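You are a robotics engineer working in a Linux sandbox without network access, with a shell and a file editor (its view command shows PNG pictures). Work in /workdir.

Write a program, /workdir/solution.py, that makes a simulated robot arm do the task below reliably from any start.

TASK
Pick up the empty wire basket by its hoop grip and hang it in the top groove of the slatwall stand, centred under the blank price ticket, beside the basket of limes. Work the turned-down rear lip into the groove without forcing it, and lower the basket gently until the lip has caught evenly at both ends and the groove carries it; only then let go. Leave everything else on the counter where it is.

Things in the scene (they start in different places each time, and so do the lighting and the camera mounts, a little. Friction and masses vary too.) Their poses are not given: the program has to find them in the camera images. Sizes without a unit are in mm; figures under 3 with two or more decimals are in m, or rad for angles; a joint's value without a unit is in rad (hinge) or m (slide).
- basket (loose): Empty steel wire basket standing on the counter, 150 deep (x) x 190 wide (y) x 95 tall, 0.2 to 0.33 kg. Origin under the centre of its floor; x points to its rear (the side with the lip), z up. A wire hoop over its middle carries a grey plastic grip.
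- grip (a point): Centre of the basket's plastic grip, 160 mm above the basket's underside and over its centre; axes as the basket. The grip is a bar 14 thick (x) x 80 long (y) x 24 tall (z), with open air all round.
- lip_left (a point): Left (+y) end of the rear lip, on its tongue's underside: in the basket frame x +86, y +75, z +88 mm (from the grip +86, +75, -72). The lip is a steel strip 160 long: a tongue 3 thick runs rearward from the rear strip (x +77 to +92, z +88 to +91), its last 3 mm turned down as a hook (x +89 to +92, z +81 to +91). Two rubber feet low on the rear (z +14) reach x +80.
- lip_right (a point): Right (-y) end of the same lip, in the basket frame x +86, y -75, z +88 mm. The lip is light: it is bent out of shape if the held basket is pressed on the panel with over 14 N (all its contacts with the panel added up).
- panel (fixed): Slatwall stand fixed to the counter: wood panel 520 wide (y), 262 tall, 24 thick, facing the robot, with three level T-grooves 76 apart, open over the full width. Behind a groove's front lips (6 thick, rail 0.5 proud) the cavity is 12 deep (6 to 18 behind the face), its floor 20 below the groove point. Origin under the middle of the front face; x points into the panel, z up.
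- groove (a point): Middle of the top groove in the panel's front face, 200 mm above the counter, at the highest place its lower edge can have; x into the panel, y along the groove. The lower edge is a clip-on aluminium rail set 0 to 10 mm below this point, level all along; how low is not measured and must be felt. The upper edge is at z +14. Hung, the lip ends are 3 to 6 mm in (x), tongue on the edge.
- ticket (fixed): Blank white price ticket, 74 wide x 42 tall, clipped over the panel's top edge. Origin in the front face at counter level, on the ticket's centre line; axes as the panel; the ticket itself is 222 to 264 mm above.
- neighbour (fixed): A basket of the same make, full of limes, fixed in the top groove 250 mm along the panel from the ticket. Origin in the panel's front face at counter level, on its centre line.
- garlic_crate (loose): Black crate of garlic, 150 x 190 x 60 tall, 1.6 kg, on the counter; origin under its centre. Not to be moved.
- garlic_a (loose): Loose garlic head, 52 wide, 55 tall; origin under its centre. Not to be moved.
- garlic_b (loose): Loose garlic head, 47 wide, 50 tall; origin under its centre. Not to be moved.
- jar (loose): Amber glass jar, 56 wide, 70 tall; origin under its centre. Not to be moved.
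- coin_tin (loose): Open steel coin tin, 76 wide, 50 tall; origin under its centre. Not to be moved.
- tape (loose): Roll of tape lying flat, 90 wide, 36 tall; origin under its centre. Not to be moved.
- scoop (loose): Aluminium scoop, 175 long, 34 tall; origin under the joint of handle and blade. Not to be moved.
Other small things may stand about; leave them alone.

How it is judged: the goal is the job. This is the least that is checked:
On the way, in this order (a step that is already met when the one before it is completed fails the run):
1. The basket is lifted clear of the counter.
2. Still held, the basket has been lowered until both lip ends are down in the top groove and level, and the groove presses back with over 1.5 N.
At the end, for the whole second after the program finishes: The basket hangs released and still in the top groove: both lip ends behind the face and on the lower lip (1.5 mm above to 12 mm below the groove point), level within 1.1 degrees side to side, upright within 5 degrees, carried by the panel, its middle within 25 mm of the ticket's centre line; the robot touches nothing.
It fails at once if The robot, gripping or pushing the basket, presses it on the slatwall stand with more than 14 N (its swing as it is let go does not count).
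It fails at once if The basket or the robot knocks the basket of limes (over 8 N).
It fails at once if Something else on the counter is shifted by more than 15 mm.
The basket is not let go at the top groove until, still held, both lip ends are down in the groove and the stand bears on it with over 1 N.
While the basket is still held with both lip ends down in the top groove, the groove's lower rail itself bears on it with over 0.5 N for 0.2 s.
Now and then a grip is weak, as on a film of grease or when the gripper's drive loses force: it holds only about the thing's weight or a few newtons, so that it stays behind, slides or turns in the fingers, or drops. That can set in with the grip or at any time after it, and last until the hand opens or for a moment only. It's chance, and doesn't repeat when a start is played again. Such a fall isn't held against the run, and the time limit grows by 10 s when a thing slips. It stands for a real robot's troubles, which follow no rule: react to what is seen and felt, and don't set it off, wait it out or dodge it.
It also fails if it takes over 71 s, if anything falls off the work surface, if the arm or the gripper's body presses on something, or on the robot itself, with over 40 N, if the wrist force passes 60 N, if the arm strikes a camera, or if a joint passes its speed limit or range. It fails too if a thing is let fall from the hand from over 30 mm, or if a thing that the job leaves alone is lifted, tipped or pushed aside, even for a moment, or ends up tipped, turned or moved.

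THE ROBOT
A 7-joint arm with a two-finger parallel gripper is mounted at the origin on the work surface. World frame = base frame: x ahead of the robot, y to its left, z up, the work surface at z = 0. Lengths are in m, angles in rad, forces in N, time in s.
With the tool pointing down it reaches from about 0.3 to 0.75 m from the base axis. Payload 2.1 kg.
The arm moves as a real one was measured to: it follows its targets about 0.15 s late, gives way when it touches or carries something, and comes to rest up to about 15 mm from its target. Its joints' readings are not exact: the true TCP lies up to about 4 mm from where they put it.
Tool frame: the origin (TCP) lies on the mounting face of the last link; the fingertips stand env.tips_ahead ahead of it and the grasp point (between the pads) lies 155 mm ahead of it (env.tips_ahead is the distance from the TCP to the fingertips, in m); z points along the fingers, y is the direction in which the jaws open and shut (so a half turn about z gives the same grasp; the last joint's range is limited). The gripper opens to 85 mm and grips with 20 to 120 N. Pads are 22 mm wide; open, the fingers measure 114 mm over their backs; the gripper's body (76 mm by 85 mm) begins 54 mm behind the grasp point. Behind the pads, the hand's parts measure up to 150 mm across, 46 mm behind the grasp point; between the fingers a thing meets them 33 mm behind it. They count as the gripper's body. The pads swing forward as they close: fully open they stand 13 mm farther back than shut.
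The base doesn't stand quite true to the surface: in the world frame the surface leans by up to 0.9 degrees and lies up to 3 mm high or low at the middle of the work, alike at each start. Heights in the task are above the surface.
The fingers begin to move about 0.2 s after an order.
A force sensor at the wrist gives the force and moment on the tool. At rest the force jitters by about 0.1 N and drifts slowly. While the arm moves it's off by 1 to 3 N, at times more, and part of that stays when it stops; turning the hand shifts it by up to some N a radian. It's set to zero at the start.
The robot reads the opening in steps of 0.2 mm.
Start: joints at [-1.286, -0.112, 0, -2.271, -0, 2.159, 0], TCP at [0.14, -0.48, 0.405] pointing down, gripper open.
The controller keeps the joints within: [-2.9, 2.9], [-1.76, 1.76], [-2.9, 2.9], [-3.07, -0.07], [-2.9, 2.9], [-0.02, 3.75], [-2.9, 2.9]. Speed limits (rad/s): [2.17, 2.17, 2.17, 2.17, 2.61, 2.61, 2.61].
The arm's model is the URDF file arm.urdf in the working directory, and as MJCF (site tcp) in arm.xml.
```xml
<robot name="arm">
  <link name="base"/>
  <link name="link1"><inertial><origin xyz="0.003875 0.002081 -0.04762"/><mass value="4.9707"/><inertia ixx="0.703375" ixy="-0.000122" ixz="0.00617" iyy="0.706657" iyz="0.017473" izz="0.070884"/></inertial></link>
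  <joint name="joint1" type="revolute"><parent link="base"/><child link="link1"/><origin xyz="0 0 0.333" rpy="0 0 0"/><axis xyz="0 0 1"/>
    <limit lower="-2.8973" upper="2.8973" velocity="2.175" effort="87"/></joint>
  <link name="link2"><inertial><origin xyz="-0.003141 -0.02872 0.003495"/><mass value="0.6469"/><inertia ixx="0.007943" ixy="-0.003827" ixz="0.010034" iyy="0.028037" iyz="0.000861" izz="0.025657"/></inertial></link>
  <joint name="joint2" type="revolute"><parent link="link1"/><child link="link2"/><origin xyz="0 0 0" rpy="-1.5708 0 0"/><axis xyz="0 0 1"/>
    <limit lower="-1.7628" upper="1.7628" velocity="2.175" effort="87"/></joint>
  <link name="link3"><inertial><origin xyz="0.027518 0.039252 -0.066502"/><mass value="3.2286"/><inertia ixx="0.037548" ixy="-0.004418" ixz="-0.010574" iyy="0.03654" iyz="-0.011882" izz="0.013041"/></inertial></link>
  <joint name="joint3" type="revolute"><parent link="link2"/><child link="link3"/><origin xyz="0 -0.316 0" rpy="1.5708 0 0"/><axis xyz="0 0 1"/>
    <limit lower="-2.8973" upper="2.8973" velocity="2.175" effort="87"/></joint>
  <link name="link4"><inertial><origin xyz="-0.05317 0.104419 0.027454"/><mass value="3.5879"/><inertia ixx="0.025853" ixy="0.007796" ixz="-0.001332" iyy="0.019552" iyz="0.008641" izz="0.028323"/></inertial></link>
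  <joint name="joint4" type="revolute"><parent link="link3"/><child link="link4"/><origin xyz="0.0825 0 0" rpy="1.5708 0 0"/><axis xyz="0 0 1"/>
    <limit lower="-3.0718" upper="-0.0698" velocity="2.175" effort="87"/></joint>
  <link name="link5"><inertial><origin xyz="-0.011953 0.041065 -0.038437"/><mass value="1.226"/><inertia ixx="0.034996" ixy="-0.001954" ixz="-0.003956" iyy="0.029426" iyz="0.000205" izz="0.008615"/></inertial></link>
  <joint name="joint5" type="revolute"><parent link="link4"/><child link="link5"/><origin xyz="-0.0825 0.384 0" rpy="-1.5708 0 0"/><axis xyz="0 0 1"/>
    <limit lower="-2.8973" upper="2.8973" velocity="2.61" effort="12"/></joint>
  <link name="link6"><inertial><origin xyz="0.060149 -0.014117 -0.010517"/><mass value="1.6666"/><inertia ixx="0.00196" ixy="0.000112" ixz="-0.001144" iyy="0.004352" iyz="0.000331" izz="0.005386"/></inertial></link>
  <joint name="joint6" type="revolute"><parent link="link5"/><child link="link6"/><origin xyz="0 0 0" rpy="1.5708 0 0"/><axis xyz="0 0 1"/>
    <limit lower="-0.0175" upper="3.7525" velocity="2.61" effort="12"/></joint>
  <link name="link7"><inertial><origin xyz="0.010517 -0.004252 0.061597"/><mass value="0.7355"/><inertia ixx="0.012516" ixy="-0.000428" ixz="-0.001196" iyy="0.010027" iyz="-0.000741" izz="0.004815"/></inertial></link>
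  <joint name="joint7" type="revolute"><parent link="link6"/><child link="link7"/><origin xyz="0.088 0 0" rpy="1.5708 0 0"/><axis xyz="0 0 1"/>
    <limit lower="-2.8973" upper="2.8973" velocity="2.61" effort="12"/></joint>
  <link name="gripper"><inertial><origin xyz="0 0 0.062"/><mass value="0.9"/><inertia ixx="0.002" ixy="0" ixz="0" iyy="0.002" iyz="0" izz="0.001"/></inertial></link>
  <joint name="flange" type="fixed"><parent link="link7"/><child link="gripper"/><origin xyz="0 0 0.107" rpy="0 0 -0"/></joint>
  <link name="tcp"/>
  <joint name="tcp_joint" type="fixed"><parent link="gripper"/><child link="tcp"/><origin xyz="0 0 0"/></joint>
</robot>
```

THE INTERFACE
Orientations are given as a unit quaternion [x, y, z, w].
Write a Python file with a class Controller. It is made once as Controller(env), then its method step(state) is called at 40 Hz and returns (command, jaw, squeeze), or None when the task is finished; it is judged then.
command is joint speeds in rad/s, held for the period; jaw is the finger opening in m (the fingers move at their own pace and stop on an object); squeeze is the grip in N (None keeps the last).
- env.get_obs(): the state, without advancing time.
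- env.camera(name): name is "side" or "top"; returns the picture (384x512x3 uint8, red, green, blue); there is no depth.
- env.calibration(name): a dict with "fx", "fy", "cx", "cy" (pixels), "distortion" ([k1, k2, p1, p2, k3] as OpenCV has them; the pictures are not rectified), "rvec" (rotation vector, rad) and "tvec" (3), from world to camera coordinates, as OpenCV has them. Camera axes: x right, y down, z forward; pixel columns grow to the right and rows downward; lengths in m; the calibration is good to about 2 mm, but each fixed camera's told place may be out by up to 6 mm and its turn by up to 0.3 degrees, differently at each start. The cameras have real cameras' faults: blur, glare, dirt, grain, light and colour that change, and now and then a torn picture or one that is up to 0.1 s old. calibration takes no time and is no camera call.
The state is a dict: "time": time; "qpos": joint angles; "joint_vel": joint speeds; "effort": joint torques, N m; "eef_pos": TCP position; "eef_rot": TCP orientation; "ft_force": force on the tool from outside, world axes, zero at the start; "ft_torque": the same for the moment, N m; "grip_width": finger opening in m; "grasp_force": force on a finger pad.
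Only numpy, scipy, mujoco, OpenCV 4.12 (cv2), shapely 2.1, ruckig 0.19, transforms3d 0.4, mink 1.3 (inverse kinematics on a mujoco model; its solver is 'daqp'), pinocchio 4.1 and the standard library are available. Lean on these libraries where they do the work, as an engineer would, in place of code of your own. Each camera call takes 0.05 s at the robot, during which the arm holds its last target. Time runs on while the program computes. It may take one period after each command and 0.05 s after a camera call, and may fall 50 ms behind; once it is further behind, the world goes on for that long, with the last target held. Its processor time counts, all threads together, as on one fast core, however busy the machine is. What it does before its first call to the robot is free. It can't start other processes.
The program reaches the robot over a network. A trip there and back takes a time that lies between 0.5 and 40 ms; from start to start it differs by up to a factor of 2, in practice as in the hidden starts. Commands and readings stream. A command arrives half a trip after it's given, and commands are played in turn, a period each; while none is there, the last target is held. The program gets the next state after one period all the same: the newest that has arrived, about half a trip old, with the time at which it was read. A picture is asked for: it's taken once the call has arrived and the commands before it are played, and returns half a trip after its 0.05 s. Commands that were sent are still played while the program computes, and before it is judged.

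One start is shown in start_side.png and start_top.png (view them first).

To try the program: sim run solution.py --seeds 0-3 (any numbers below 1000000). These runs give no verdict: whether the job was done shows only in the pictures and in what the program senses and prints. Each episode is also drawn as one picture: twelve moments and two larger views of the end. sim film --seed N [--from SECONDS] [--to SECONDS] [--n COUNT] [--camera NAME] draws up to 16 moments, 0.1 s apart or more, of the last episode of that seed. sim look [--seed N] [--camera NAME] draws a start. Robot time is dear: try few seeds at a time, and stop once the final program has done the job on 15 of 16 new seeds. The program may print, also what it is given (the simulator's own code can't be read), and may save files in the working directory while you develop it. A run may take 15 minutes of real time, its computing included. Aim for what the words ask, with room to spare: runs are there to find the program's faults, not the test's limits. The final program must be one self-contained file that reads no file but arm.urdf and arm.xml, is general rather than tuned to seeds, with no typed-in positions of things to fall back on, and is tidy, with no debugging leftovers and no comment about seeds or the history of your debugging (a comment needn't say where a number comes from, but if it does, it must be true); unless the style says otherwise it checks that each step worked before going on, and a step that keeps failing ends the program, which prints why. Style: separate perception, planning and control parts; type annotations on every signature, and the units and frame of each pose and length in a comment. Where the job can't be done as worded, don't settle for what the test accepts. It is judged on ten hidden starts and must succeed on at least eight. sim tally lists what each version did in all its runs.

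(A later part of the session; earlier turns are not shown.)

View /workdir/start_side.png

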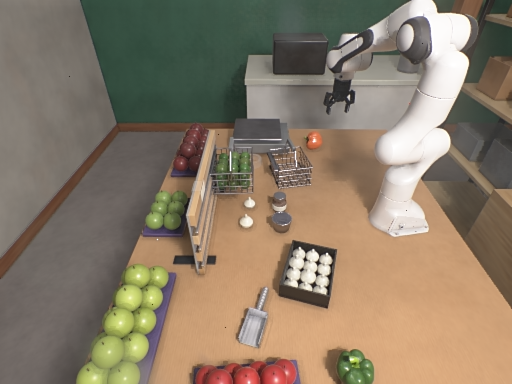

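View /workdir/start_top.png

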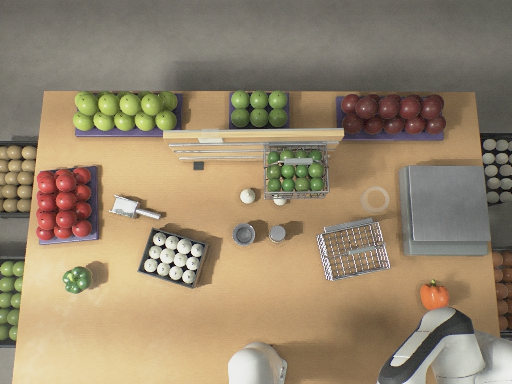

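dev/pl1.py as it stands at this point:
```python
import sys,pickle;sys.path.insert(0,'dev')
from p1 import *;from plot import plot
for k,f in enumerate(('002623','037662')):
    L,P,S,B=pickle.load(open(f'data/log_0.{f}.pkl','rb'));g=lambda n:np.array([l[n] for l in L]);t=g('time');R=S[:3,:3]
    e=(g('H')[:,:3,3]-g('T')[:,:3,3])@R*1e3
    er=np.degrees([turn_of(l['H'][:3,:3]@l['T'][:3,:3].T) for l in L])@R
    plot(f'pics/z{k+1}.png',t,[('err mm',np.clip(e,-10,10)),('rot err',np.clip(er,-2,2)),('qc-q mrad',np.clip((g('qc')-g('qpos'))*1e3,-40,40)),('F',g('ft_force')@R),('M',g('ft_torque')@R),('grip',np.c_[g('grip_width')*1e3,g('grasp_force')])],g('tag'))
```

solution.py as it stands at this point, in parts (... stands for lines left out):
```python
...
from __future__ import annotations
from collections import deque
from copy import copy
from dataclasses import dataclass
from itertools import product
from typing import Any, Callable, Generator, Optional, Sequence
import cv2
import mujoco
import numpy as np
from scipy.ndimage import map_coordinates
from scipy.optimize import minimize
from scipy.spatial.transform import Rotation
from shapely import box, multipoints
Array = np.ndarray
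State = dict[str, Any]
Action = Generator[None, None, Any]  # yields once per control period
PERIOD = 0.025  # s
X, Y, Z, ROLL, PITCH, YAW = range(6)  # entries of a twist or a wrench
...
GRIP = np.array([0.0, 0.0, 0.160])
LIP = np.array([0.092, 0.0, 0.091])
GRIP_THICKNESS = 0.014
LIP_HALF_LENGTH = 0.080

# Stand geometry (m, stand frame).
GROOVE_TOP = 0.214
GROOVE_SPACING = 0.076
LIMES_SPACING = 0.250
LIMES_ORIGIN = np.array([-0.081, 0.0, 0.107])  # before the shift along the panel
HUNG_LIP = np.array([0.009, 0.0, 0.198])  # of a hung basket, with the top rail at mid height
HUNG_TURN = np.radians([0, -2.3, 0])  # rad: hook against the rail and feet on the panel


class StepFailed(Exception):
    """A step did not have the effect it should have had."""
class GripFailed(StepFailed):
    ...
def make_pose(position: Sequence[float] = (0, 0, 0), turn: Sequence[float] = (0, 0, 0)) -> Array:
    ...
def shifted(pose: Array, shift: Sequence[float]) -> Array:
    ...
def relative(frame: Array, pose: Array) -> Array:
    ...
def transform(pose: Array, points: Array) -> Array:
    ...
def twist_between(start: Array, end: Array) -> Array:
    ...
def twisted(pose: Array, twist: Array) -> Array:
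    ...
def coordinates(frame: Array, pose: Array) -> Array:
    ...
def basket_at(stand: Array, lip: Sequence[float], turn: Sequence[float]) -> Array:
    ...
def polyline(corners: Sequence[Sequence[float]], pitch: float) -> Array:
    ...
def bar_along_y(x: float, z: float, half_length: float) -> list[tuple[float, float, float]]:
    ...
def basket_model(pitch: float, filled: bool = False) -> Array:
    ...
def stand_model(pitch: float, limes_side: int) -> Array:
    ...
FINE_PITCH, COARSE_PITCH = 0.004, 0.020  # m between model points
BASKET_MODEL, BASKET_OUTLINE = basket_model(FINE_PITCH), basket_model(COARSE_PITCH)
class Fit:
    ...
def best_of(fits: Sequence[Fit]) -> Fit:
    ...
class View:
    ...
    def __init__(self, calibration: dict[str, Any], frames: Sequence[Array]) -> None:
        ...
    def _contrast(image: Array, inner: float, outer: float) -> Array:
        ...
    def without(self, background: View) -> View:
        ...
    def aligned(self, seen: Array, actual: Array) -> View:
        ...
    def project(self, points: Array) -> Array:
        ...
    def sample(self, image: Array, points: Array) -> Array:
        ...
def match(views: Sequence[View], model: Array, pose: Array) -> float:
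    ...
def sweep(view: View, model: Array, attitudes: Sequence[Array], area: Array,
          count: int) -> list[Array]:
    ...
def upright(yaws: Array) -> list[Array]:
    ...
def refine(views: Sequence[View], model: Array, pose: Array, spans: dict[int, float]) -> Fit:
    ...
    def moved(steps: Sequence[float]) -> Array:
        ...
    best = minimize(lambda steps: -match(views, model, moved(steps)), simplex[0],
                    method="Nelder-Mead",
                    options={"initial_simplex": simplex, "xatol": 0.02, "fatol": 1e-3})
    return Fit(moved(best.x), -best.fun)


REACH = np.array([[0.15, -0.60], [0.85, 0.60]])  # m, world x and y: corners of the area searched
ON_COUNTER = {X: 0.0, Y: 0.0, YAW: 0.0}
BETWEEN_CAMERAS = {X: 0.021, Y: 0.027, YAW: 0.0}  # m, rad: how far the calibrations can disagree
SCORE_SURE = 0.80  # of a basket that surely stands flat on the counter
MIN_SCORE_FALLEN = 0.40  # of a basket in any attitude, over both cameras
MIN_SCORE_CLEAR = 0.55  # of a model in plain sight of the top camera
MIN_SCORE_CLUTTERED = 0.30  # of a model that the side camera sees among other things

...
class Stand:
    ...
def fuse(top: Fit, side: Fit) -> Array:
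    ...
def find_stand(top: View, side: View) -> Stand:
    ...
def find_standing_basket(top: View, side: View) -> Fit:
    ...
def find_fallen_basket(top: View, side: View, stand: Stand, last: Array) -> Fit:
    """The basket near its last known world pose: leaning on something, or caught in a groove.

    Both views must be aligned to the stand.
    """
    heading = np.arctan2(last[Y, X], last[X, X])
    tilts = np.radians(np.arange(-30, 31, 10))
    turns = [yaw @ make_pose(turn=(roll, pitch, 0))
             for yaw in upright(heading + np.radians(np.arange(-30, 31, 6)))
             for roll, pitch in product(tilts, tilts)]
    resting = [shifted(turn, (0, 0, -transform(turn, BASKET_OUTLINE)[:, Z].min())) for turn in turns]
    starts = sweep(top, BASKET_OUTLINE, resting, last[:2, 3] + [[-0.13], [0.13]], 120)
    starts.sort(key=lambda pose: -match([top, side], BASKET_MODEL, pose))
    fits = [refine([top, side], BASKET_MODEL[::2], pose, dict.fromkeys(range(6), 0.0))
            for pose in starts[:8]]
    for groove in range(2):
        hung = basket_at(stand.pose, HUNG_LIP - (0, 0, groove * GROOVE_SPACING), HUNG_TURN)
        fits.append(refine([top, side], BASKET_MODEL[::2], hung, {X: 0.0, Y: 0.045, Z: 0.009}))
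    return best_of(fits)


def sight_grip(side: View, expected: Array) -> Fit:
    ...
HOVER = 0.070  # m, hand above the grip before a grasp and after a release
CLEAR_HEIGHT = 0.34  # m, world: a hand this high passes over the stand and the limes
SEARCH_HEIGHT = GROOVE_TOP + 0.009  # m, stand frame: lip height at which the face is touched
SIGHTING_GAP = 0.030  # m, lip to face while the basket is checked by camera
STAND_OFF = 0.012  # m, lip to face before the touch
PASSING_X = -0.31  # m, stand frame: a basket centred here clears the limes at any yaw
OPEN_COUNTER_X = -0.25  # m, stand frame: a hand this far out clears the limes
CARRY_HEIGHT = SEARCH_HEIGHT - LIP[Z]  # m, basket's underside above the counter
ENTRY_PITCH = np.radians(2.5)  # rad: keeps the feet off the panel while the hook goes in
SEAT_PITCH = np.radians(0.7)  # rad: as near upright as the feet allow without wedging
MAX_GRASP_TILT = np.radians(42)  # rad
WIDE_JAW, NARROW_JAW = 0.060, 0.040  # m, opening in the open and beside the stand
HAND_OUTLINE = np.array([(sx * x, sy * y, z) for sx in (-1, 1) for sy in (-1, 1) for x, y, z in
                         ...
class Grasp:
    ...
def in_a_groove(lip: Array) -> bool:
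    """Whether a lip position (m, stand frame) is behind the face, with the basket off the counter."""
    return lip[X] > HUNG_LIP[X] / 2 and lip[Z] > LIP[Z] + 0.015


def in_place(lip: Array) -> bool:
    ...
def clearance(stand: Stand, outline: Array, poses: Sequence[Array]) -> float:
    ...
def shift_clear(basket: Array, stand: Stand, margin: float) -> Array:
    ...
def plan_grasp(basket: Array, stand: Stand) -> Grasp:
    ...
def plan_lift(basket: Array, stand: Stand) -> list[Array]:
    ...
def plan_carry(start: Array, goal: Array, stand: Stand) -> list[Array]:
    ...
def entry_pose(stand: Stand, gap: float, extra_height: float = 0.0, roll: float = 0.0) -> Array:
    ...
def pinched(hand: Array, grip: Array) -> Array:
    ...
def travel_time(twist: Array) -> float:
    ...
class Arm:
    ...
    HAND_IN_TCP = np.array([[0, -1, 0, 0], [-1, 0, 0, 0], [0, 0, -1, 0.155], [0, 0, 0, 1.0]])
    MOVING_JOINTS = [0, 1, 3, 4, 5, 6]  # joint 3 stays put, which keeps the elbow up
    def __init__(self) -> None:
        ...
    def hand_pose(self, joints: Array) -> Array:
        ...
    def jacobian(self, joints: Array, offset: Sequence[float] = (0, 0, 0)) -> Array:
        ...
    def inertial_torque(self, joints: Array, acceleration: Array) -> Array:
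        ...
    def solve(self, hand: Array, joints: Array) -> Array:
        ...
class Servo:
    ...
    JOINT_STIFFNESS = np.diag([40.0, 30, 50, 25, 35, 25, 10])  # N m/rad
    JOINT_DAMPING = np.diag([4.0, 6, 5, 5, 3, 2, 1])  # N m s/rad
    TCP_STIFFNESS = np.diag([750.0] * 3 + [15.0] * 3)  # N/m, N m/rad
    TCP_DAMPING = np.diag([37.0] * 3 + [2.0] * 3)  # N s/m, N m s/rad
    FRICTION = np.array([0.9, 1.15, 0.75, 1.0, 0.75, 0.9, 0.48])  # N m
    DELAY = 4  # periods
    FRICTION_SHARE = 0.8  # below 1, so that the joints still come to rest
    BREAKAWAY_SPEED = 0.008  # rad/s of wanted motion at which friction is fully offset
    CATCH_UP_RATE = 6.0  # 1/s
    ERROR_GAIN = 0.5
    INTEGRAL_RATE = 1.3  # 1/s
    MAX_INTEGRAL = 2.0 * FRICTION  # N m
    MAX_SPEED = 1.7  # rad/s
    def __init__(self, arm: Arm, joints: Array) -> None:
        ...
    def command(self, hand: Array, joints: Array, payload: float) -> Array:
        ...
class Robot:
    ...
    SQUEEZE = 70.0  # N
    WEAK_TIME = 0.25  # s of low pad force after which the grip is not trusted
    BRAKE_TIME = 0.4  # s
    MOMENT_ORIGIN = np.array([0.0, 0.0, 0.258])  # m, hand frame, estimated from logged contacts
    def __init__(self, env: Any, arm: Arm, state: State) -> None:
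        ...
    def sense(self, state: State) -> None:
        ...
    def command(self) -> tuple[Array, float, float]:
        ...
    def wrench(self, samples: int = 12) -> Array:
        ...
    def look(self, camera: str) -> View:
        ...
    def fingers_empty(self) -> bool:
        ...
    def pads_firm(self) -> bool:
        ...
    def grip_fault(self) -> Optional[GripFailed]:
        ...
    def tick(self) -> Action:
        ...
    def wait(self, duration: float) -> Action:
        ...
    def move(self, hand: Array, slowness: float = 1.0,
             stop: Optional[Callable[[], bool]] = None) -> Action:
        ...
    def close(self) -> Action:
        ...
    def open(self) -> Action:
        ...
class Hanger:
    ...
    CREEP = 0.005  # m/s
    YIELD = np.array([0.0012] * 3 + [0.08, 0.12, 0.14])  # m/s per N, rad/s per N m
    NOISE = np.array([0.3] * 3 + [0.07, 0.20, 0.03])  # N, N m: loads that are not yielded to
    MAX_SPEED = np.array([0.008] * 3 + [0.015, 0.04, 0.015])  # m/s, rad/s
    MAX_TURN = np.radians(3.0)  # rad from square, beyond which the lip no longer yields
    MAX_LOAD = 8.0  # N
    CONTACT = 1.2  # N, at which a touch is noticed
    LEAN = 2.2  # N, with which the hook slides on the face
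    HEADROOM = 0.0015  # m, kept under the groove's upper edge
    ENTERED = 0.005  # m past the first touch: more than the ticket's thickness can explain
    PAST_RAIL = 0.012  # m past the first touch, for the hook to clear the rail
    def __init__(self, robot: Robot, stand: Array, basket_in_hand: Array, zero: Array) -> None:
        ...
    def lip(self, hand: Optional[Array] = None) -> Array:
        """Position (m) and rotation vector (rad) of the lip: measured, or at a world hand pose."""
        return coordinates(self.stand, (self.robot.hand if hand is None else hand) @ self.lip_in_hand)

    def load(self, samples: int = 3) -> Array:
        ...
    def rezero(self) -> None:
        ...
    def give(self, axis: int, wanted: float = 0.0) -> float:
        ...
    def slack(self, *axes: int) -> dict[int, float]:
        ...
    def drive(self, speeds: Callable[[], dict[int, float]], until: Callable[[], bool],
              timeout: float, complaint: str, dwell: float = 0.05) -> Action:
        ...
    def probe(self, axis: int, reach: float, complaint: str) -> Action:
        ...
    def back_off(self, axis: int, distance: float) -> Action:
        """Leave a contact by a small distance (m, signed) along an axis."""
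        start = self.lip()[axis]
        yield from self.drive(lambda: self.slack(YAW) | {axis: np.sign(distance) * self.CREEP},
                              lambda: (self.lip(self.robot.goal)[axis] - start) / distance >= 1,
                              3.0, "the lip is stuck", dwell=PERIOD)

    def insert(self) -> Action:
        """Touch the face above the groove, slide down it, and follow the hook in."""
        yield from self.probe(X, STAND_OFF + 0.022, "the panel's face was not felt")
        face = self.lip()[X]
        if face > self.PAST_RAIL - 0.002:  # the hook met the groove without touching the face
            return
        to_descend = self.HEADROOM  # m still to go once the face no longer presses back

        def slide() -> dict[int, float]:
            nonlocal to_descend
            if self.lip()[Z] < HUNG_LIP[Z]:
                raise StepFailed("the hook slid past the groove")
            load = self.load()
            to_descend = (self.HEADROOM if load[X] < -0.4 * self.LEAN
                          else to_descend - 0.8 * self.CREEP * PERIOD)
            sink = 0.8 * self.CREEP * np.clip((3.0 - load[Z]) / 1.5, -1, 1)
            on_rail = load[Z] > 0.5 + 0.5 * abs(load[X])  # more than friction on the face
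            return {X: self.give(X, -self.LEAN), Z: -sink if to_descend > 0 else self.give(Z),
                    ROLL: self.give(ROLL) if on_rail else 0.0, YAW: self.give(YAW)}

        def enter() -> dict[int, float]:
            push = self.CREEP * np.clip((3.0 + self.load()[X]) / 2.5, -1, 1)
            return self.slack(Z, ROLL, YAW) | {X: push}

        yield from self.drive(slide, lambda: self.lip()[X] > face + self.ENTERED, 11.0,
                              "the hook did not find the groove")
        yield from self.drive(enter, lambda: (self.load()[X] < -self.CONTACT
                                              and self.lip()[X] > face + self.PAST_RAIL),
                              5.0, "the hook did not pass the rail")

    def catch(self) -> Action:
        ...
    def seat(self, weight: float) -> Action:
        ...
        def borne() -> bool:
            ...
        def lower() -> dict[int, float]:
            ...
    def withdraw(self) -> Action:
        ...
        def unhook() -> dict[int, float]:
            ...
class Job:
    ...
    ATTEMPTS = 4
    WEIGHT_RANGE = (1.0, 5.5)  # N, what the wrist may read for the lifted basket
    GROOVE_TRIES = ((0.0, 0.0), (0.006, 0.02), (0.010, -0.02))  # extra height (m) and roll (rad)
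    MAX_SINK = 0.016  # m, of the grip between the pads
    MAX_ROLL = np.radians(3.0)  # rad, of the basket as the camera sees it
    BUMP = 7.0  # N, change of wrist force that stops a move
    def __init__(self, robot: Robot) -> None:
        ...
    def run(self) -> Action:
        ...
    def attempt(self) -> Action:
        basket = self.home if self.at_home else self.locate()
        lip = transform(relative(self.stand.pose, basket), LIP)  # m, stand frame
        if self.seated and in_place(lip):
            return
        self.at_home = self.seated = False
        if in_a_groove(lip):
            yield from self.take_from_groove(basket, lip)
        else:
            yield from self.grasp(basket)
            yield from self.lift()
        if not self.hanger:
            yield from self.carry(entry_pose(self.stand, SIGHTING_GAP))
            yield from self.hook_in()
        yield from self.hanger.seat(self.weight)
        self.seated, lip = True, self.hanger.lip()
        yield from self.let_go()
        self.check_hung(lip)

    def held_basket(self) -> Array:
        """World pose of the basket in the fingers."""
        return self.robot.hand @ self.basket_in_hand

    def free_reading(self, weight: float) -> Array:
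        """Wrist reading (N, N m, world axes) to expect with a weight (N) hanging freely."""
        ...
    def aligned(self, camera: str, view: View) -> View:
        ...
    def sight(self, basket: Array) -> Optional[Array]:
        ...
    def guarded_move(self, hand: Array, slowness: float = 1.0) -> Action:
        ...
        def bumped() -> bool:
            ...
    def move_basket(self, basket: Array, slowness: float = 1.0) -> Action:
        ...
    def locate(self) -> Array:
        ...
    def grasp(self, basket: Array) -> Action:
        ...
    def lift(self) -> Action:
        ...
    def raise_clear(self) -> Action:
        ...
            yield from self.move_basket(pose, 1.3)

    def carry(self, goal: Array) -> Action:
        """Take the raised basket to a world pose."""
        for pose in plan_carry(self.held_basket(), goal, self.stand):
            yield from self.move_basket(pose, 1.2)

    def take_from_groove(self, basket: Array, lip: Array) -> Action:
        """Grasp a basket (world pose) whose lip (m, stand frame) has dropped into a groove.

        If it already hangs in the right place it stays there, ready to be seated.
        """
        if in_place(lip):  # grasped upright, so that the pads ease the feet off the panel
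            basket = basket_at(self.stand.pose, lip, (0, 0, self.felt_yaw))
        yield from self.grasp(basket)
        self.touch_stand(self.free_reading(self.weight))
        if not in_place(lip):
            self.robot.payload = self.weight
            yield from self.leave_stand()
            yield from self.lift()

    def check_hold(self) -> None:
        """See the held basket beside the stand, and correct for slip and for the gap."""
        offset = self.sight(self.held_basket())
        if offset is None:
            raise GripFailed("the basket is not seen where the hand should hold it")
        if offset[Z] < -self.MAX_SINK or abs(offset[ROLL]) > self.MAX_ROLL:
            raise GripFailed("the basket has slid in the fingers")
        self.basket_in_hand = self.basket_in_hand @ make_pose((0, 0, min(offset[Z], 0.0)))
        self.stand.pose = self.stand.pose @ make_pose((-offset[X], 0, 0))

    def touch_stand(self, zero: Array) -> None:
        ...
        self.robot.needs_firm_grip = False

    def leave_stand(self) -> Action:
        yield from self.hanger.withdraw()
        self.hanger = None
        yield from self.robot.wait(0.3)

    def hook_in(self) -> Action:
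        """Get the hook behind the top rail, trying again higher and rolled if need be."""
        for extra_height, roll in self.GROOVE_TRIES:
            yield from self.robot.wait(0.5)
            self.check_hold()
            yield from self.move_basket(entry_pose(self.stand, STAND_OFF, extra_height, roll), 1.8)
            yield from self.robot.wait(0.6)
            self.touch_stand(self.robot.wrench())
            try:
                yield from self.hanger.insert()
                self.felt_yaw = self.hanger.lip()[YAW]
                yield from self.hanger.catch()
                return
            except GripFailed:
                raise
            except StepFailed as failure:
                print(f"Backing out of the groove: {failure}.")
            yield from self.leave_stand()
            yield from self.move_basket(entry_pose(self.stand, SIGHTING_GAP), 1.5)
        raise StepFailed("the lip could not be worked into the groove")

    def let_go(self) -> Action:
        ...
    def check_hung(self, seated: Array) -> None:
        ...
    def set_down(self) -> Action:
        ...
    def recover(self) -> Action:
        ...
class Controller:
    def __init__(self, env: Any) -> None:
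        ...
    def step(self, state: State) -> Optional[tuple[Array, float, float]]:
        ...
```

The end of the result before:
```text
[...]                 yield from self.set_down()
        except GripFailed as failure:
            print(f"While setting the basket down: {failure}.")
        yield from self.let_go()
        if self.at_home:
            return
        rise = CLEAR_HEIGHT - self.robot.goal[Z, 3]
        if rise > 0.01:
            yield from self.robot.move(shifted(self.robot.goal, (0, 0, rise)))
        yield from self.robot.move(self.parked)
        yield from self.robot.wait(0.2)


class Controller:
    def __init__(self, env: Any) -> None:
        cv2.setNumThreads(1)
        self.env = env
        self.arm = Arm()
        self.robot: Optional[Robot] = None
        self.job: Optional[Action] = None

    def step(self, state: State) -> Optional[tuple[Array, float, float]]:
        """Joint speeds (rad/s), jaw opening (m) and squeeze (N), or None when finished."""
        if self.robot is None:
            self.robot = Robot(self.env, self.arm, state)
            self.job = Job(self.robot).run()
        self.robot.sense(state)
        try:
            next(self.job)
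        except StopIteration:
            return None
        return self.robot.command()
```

```bash
cd /workdir; python3 - <<'E'
s=open('solution.py').read()
def rep(a,b):
    global s
    assert s.count(a)==1,(s.count(a),a)
    s=s.replace(a,b)
def between(a,b,new):
    global s
    i=s.index(a);j=s.index(b,i);s=s[:i]+new+s[j:]
between("        if in_a_groove(lip):\n","    def held_basket",'''        if in_place(lip):
            yield from self.reseat(lip)
        else:
            yield from self.grasp(basket)
            if in_a_groove(lip):
                self.touch_stand(self.free_reading(self.weight))
                yield from self.leave_stand()
            yield from self.lift()
            yield from self.carry(entry_pose(self.stand, SIGHTING_GAP))
            yield from self.hang()
        self.seated, lip = True, self.hanger.lip()
        print(f"Seated: the rail bears {self.hanger.load(10)[Z]:.1f} N "
              f"(the basket weighs {self.weight:.1f} N), hook {1000 * lip[X]:.0f} mm in.")
        yield from self.let_go()
        self.check_hung(lip)

''')
between("    def take_from_groove","        if offset[Z] <",'''    def reseat(self, lip: Array) -> Action:
        """Check by touch a basket whose lip (m, stand frame) has dropped into place by itself.

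        It is grasped upright, so that the pads ease its feet off the panel.
        """
        yield from self.grasp(basket_at(self.stand.pose, lip, (0, 0, self.felt_yaw)))
        self.touch_stand(self.free_reading(self.weight))
        yield from self.hanger.seat(self.weight)

    def check_hold(self) -> bool:
        """Correct for slip and for the gap to the panel; returns whether the basket was seen."""
        offset = self.sight(self.held_basket())
        if offset is None:
            print("The held basket does not show clearly: going by touch from farther out.")
            return False
''')
rep("make_pose((-offset[X], 0, 0))\n","make_pose((-offset[X], 0, 0))\n        return True\n")
rep('''    def hook_in(self) -> Action:
        """Get the hook behind the top rail, trying''','''    def hang(self) -> Action:
        """Seat the lip on the top rail, trying''')
rep("            self.check_hold()\n","            gap = STAND_OFF if self.check_hold() else SIGHTING_GAP\n")
rep("self.stand, STAND_OFF, extra_height, roll)","self.stand, gap, extra_height, roll)")
rep("self.hanger.catch()\n","self.hanger.catch()\n                yield from self.hanger.seat(self.weight)\n")
rep("STAND_OFF + 0.022","SIGHTING_GAP + 0.015")
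rep("is behind the face, with the basket off the counter","is behind the face and above standing height")
rep("""    resting = [shifted(turn, (0, 0, -transform(turn, BASKET_OUTLINE)[:, Z].min())) for turn in turns]""","""    resting = [shifted(turn, (0, 0, -transform(turn, BASKET_OUTLINE)[:, Z].min()))
               for turn in turns]""")
rep("""        return coordinates(self.stand, (self.robot.hand if hand is None else hand) @ self.lip_in_hand)""","""        hand = self.robot.hand if hand is None else hand
        return coordinates(self.stand, hand @ self.lip_in_hand)""")
rep("ON_COUNTER = {X: 0.0, Y: 0.0, YAW: 0.0}","ON_COUNTER = {X: 0.0, Y: 0.0, YAW: 0.0}  # m, rad: free axes of a standing thing, not scanned")
s=s.replace("back_off","nudge");rep("Leave a contact by a small distance","Creep a small distance")
rep("# before the shift along the panel","# basket of limes, less its shift along y")
open('solution.py','w').write(s)
import ast
t=ast.parse(s)
for n in ast.walk(t):
    if isinstance(n,ast.FunctionDef):assert n.returns is not None and all(a.annotation or a.arg=='self' for a in n.args.args),n.name
import re
print([w for w in set(re.findall(r'\b[A-Z][A-Z_]{3,}\b',s))|set(re.findall(r'def (\w+)',s)) if len(re.findall(r'\b'+w+r'\b',s))<2])
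E
awk 'length>100' solution.py; sim run solution.py --seeds 100-107 | grep -v printed: | sed 's/(forces smoothed.*limit)//'
```

```text
[]
seed 100: ran (34.27 s, 0.93 s of it while the program computed)
  peaks : {'wrist_N': 3.7, 'joint_speed': 0.35}
    Seated: the rail bears 3.6 N (the basket weighs 2.9 N), hook 10 mm in.
    Done: the basket hangs in the top groove.
seed 101: ran (36.03 s, 0.87 s of it while the program computed)
  peaks : {'wrist_N': 3.83, 'joint_speed': 0.7}
    Seated: the rail bears 3.8 N (the basket weighs 2.9 N), hook 10 mm in.
    Done: the basket hangs in the top groove.
seed 102: ran (36.24 s, 0.89 s of it while the program computed)
  peaks : {'wrist_N': 3.44, 'joint_speed': 0.45}
    Seated: the rail bears 3.3 N (the basket weighs 2.0 N), hook 10 mm in.
    Done: the basket hangs in the top groove.
seed 103: ran (33.38 s, 0.88 s of it while the program computed)
  peaks : {'wrist_N': 3.49, 'joint_speed': 0.49}
    Seated: the rail bears 3.1 N (the basket weighs 2.4 N), hook 8 mm in.
    Done: the basket hangs in the top groove.
seed 104: ran (37.72 s, 0.88 s of it while the program computed)
  peaks : {'wrist_N': 3.81, 'joint_speed': 0.69}
    Seated: the rail bears 3.4 N (the basket weighs 2.2 N), hook 12 mm in.
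    Done: the basket hangs in the top groove.
seed 105: ran (36.6 s, 0.79 s of it while the program computed)
  peaks : {'wrist_N': 3.21, 'joint_speed': 0.43}
    Seated: the rail bears 3.8 N (the basket weighs 2.2 N), hook 11 mm in.
    Done: the basket hangs in the top groove.
seed 106: ran (33.12 s, 0.86 s of it while the program computed)
  peaks : {'wrist_N': 4.12, 'joint_speed': 0.35}
    Seated: the rail bears 3.6 N (the basket weighs 3.1 N), hook 13 mm in.
    Done: the basket hangs in the top groove.
seed 107: ran (35.78 s, 0.9 s of it while the program computed)
  peaks : {'wrist_N': 3.4, 'joint_speed': 0.68}
    Seated: the rail bears 3.9 N (the basket weighs 2.2 N), hook 7 mm in.
    Done: the basket hangs in the top groove.
seed 100 drawn, picture: /workdir/pics/film_67_100.png
seed 101 drawn, picture: /workdir/pics/film_67_101.png
seed 102 drawn, picture: /workdir/pics/film_67_102.png
seed 103 drawn, picture: /workdir/pics/film_67_103.png
seed 104 drawn, picture: /workdir/pics/film_67_104.png
seed 105 drawn, picture: /workdir/pics/film_67_105.png
seed 106 drawn, picture: /workdir/pics/film_67_106.png
seed 107 drawn, picture: /workdir/pics/film_67_107.png
8 run
```

```bash
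cd /workdir; sim run solution.py --seeds 108-115 | grep -v printed: | sed 's/(forces smoothed.*limit)//'; python3 - <<'E'
import cv2,glob,numpy as np
T=[]
for s in range(100,116):
    im=cv2.imread(glob.glob(f'pics/film_*_{s}.png')[0])
    a=cv2.resize(im[40:215,85:225],(280,350),interpolation=cv2.INTER_CUBIC);b=im[755:1105,770:1050];c=im[755:1105,110:490]
    t=np.hstack([a,b,c]).copy();cv2.putText(t,str(s),(4,20),0,.7,(0,255,255),2);T.append(t)
for k in(0,1):cv2.imwrite(f'pics/z{k+1}.png',np.vstack([np.hstack(T[i:i+2]) for i in range(8*k,8*k+8,2)]))
E
sim tally solution.py
```

View /workdir/pics/z1.png

View /workdir/pics/z2.png

```text
seed 108: ran (36.87 s, 0.89 s of it while the program computed)
  peaks : {'wrist_N': 3.46, 'joint_speed': 0.69}
    Seated: the rail bears 3.8 N (the basket weighs 2.5 N), hook 11 mm in.
    Done: the basket hangs in the top groove.
seed 109: ran (38.64 s, 0.79 s of it while the program computed)
  peaks : {'wrist_N': 4.5, 'joint_speed': 0.78}
    Seated: the rail bears 3.3 N (the basket weighs 2.4 N), hook 14 mm in.
    Done: the basket hangs in the top groove.
seed 110: ran (34.48 s, 0.91 s of it while the program computed)
  peaks : {'wrist_N': 4.14, 'joint_speed': 0.43}
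    Seated: the rail bears 4.4 N (the basket weighs 2.9 N), hook 11 mm in.
    Done: the basket hangs in the top groove.
seed 111: ran (50.86 s, 1.27 s of it while the program computed)
  peaks : {'wrist_N': 3.76, 'joint_speed': 0.68}
    Attempt 1 failed at 8.0 s: the basket slipped out of the fingers.
    Seated: the rail bears 3.1 N (the basket weighs 2.5 N), hook 12 mm in.
    Done: the basket hangs in the top groove.
seed 112: ran (36.68 s, 0.79 s of it while the program computed)
  peaks : {'wrist_N': 4.07, 'joint_speed': 0.67}
    Seated: the rail bears 3.7 N (the basket weighs 2.3 N), hook 8 mm in.
    Done: the basket hangs in the top groove.
seed 113: ran (37.36 s, 0.92 s of it while the program computed)
  peaks : {'wrist_N': 4.27, 'joint_speed': 0.39}
    Seated: the rail bears 4.6 N (the basket weighs 3.2 N), hook 12 mm in.
    Done: the basket hangs in the top groove.
seed 114: ran (37.24 s, 0.89 s of it while the program computed)
  peaks : {'wrist_N': 4.5, 'joint_speed': 0.77}
    Seated: the rail bears 4.7 N (the basket weighs 3.4 N), hook 9 mm in.
    Done: the basket hangs in the top groove.
seed 115: ran (36.41 s, 0.83 s of it while the program computed)
  peaks : {'wrist_N': 3.77, 'joint_speed': 0.39}
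    Seated: the rail bears 3.5 N (the basket weighs 2.4 N), hook 11 mm in.
    Done: the basket hangs in the top groove.
seed 108 drawn, picture: /workdir/pics/film_75_108.png
seed 109 drawn, picture: /workdir/pics/film_75_109.png
seed 110 drawn, picture: /workdir/pics/film_75_110.png
seed 111 drawn, picture: /workdir/pics/film_75_111.png
seed 112 drawn, picture: /workdir/pics/film_75_112.png
seed 113 drawn, picture: /workdir/pics/film_75_113.png
seed 114 drawn, picture: /workdir/pics/film_75_114.png
seed 115 drawn, picture: /workdir/pics/film_75_115.png
8 run
version 1, dev/cap.py: 36 runs, on seeds 0-11,20-43; peak wrist force 0 N, highest fall 0 mm, largest shift of a thing to be left alone 0 mm
version 2, dev/x1.py: 2 runs, on seeds 0-1; peak wrist force 7 N, highest fall 0 mm, largest shift of a thing to be left alone 0 mm
version 3, dev/logged.py: 3 runs, on seeds 0-2; peak wrist force 5 N, highest fall 0 mm, largest shift of a thing to be left alone 0 mm
version 4, dev/logged.py: 4 runs, on seeds 3-6; peak wrist force 4 N, highest fall 0 mm, largest shift of a thing to be left alone 0 mm
version 5, dev/short.py: 3 runs, on seeds 6,9,11; peak wrist force 4 N, highest fall 0 mm, largest shift of a thing to be left alone 0 mm
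version 6, dev/logged.py: 6 runs, on seeds 6-11; peak wrist force 4 N, highest fall 0 mm, largest shift of a thing to be left alone 0 mm
version 7, dev/fault.py: 1 runs, on seeds 4; peak wrist force 6 N, highest fall 0 mm, largest shift of a thing to be left alone 0 mm
version 8, dev/fault.py: 1 runs, on seeds 5; peak wrist force 5 N, highest fall 1 mm, largest shift of a thing to be left alone 0 mm
version 9, dev/fault.py: 1 runs, on seeds 8; peak wrist force 23 N, highest fall 65 mm, largest shift of a thing to be left alone 34 mm
version 10, dev/fault.py: 1 runs, on seeds 3; peak wrist force 6 N, highest fall 5 mm, largest shift of a thing to be left alone 0 mm
version 11, dev/fault.py: 1 runs, on seeds 8; peak wrist force 7 N, highest fall 56 mm, largest shift of a thing to be left alone 39 mm
version 12, solution.py as it stands: 16 runs, on seeds 100-115; peak wrist force 4 N, highest fall 0 mm, largest shift of a thing to be left alone 0 mm
```

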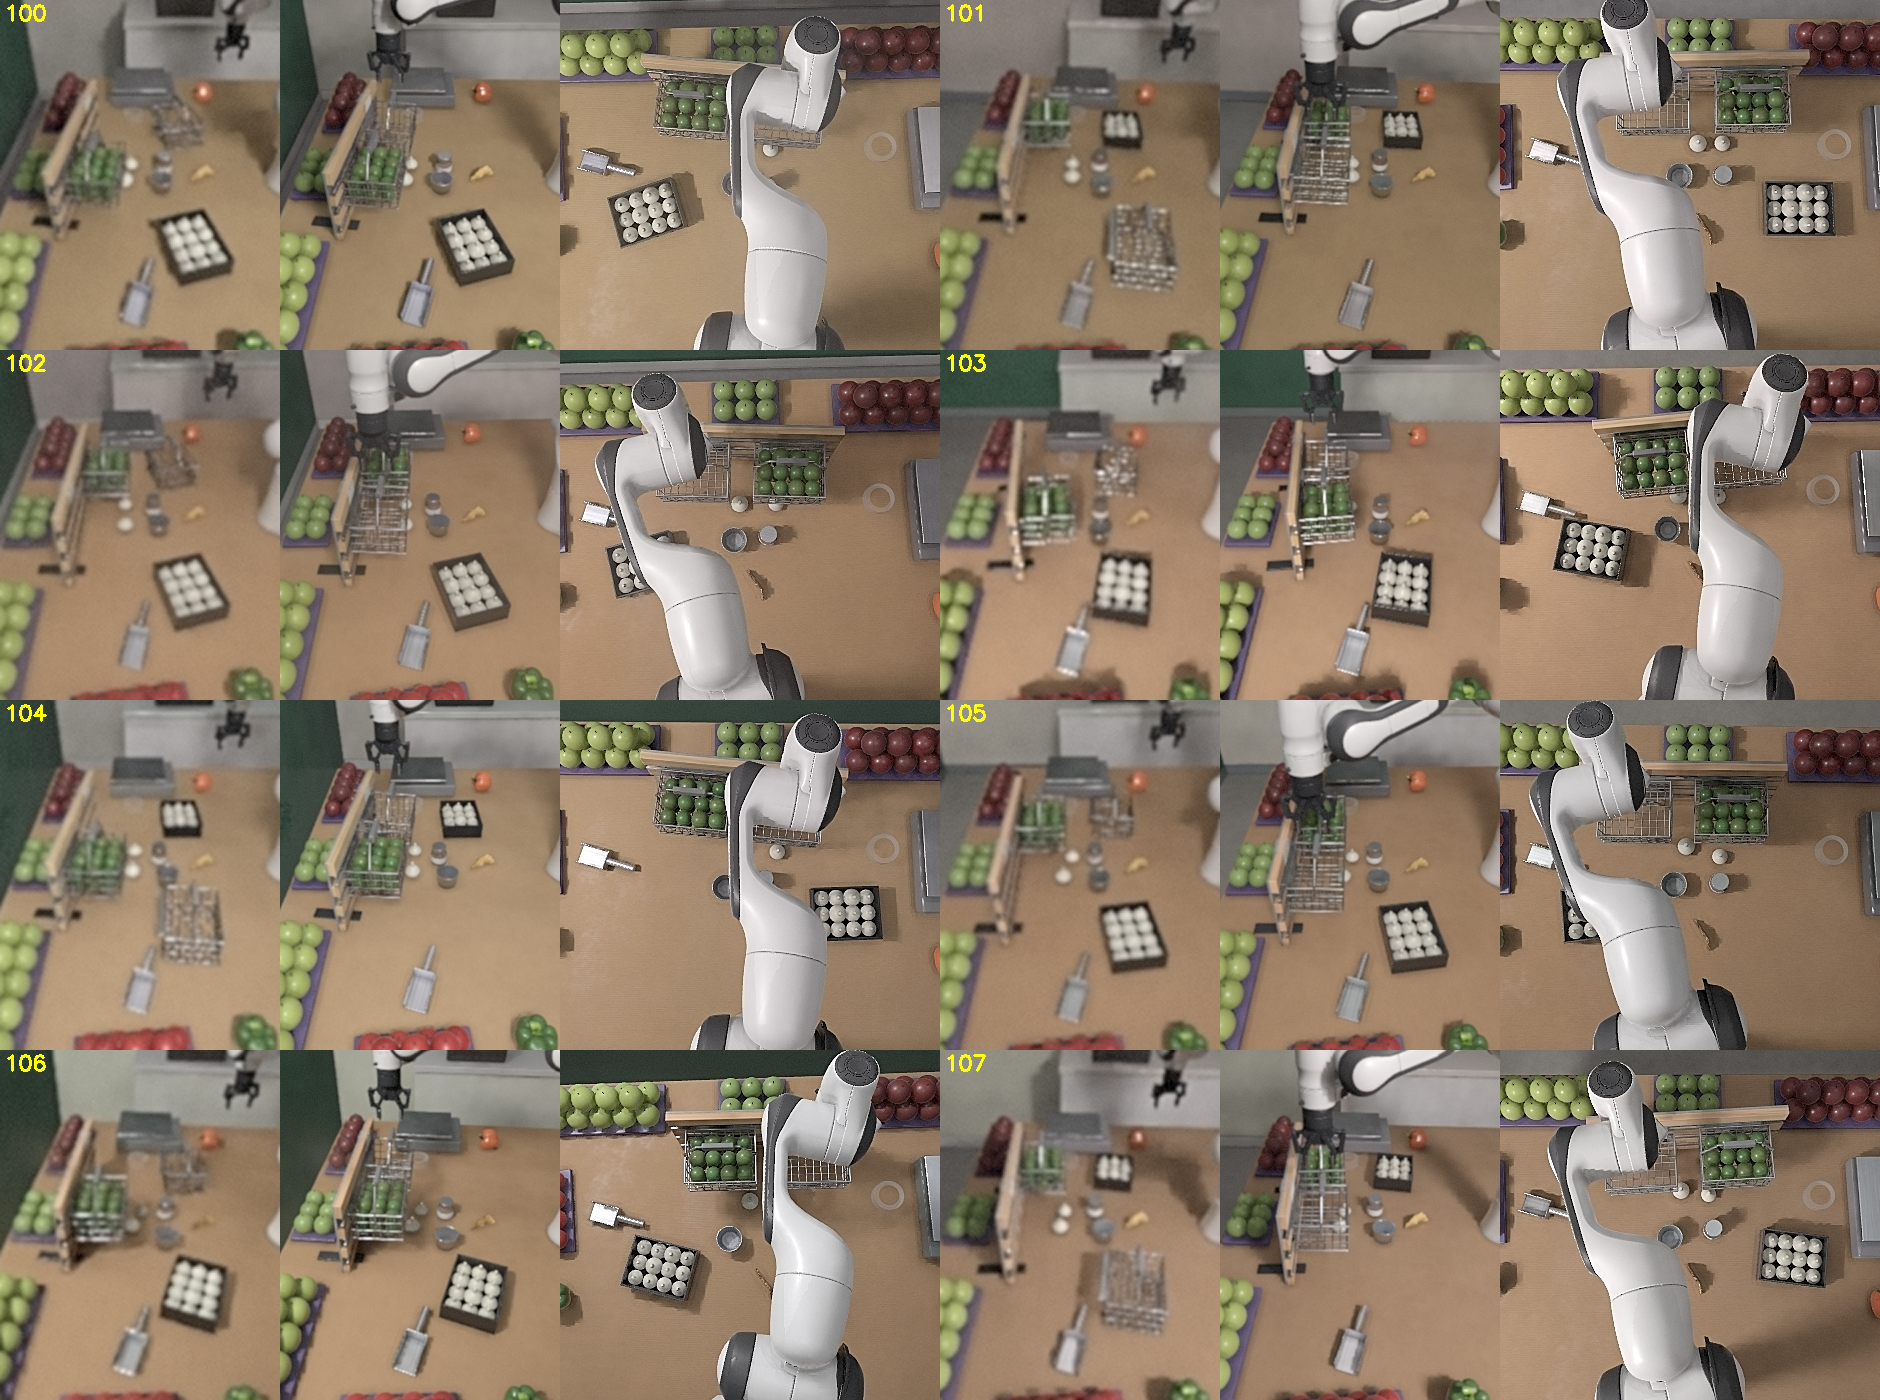

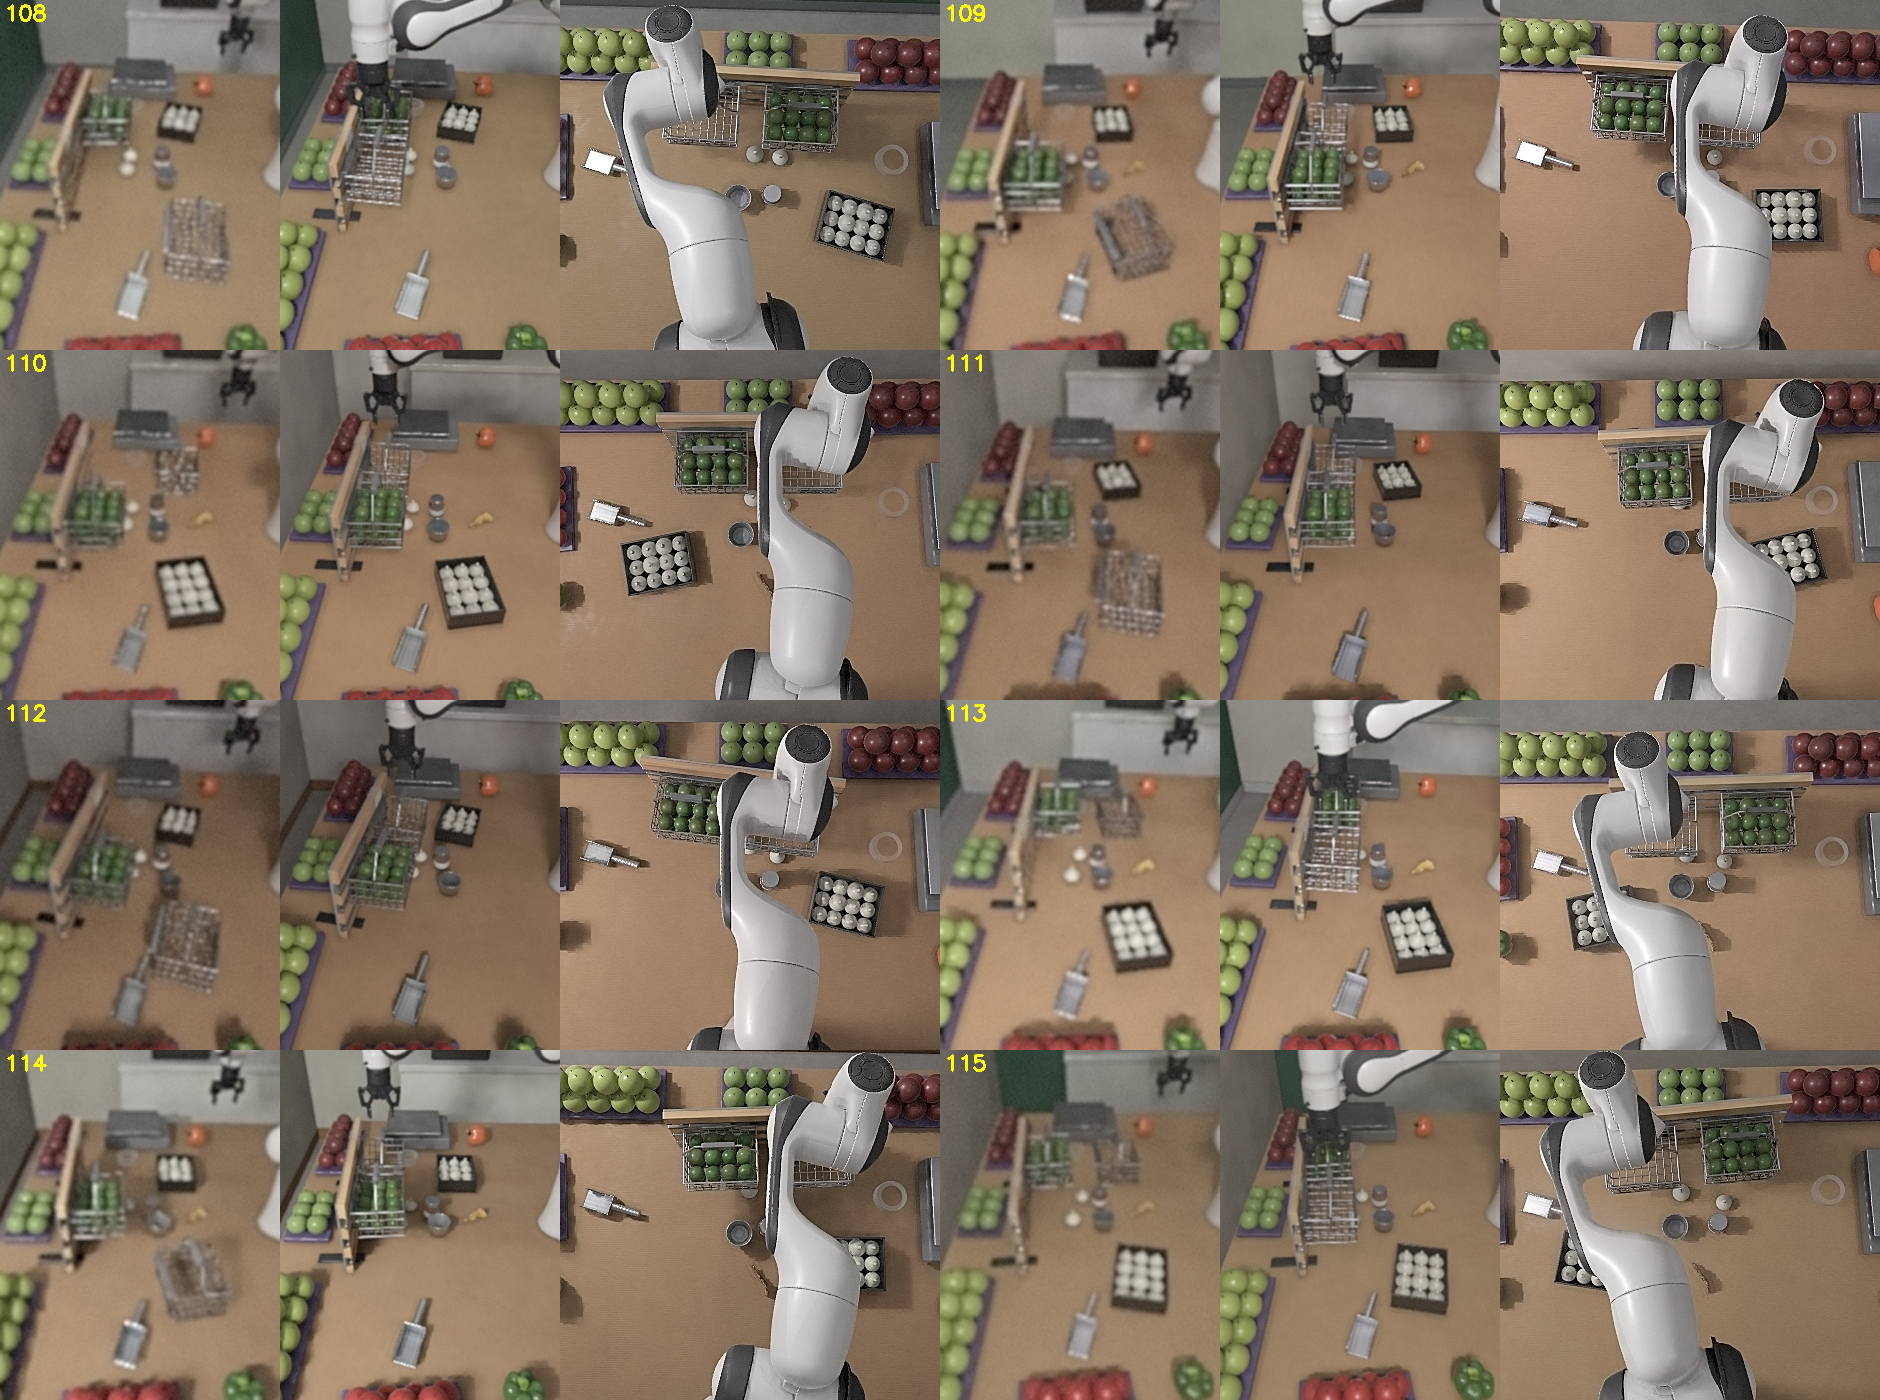

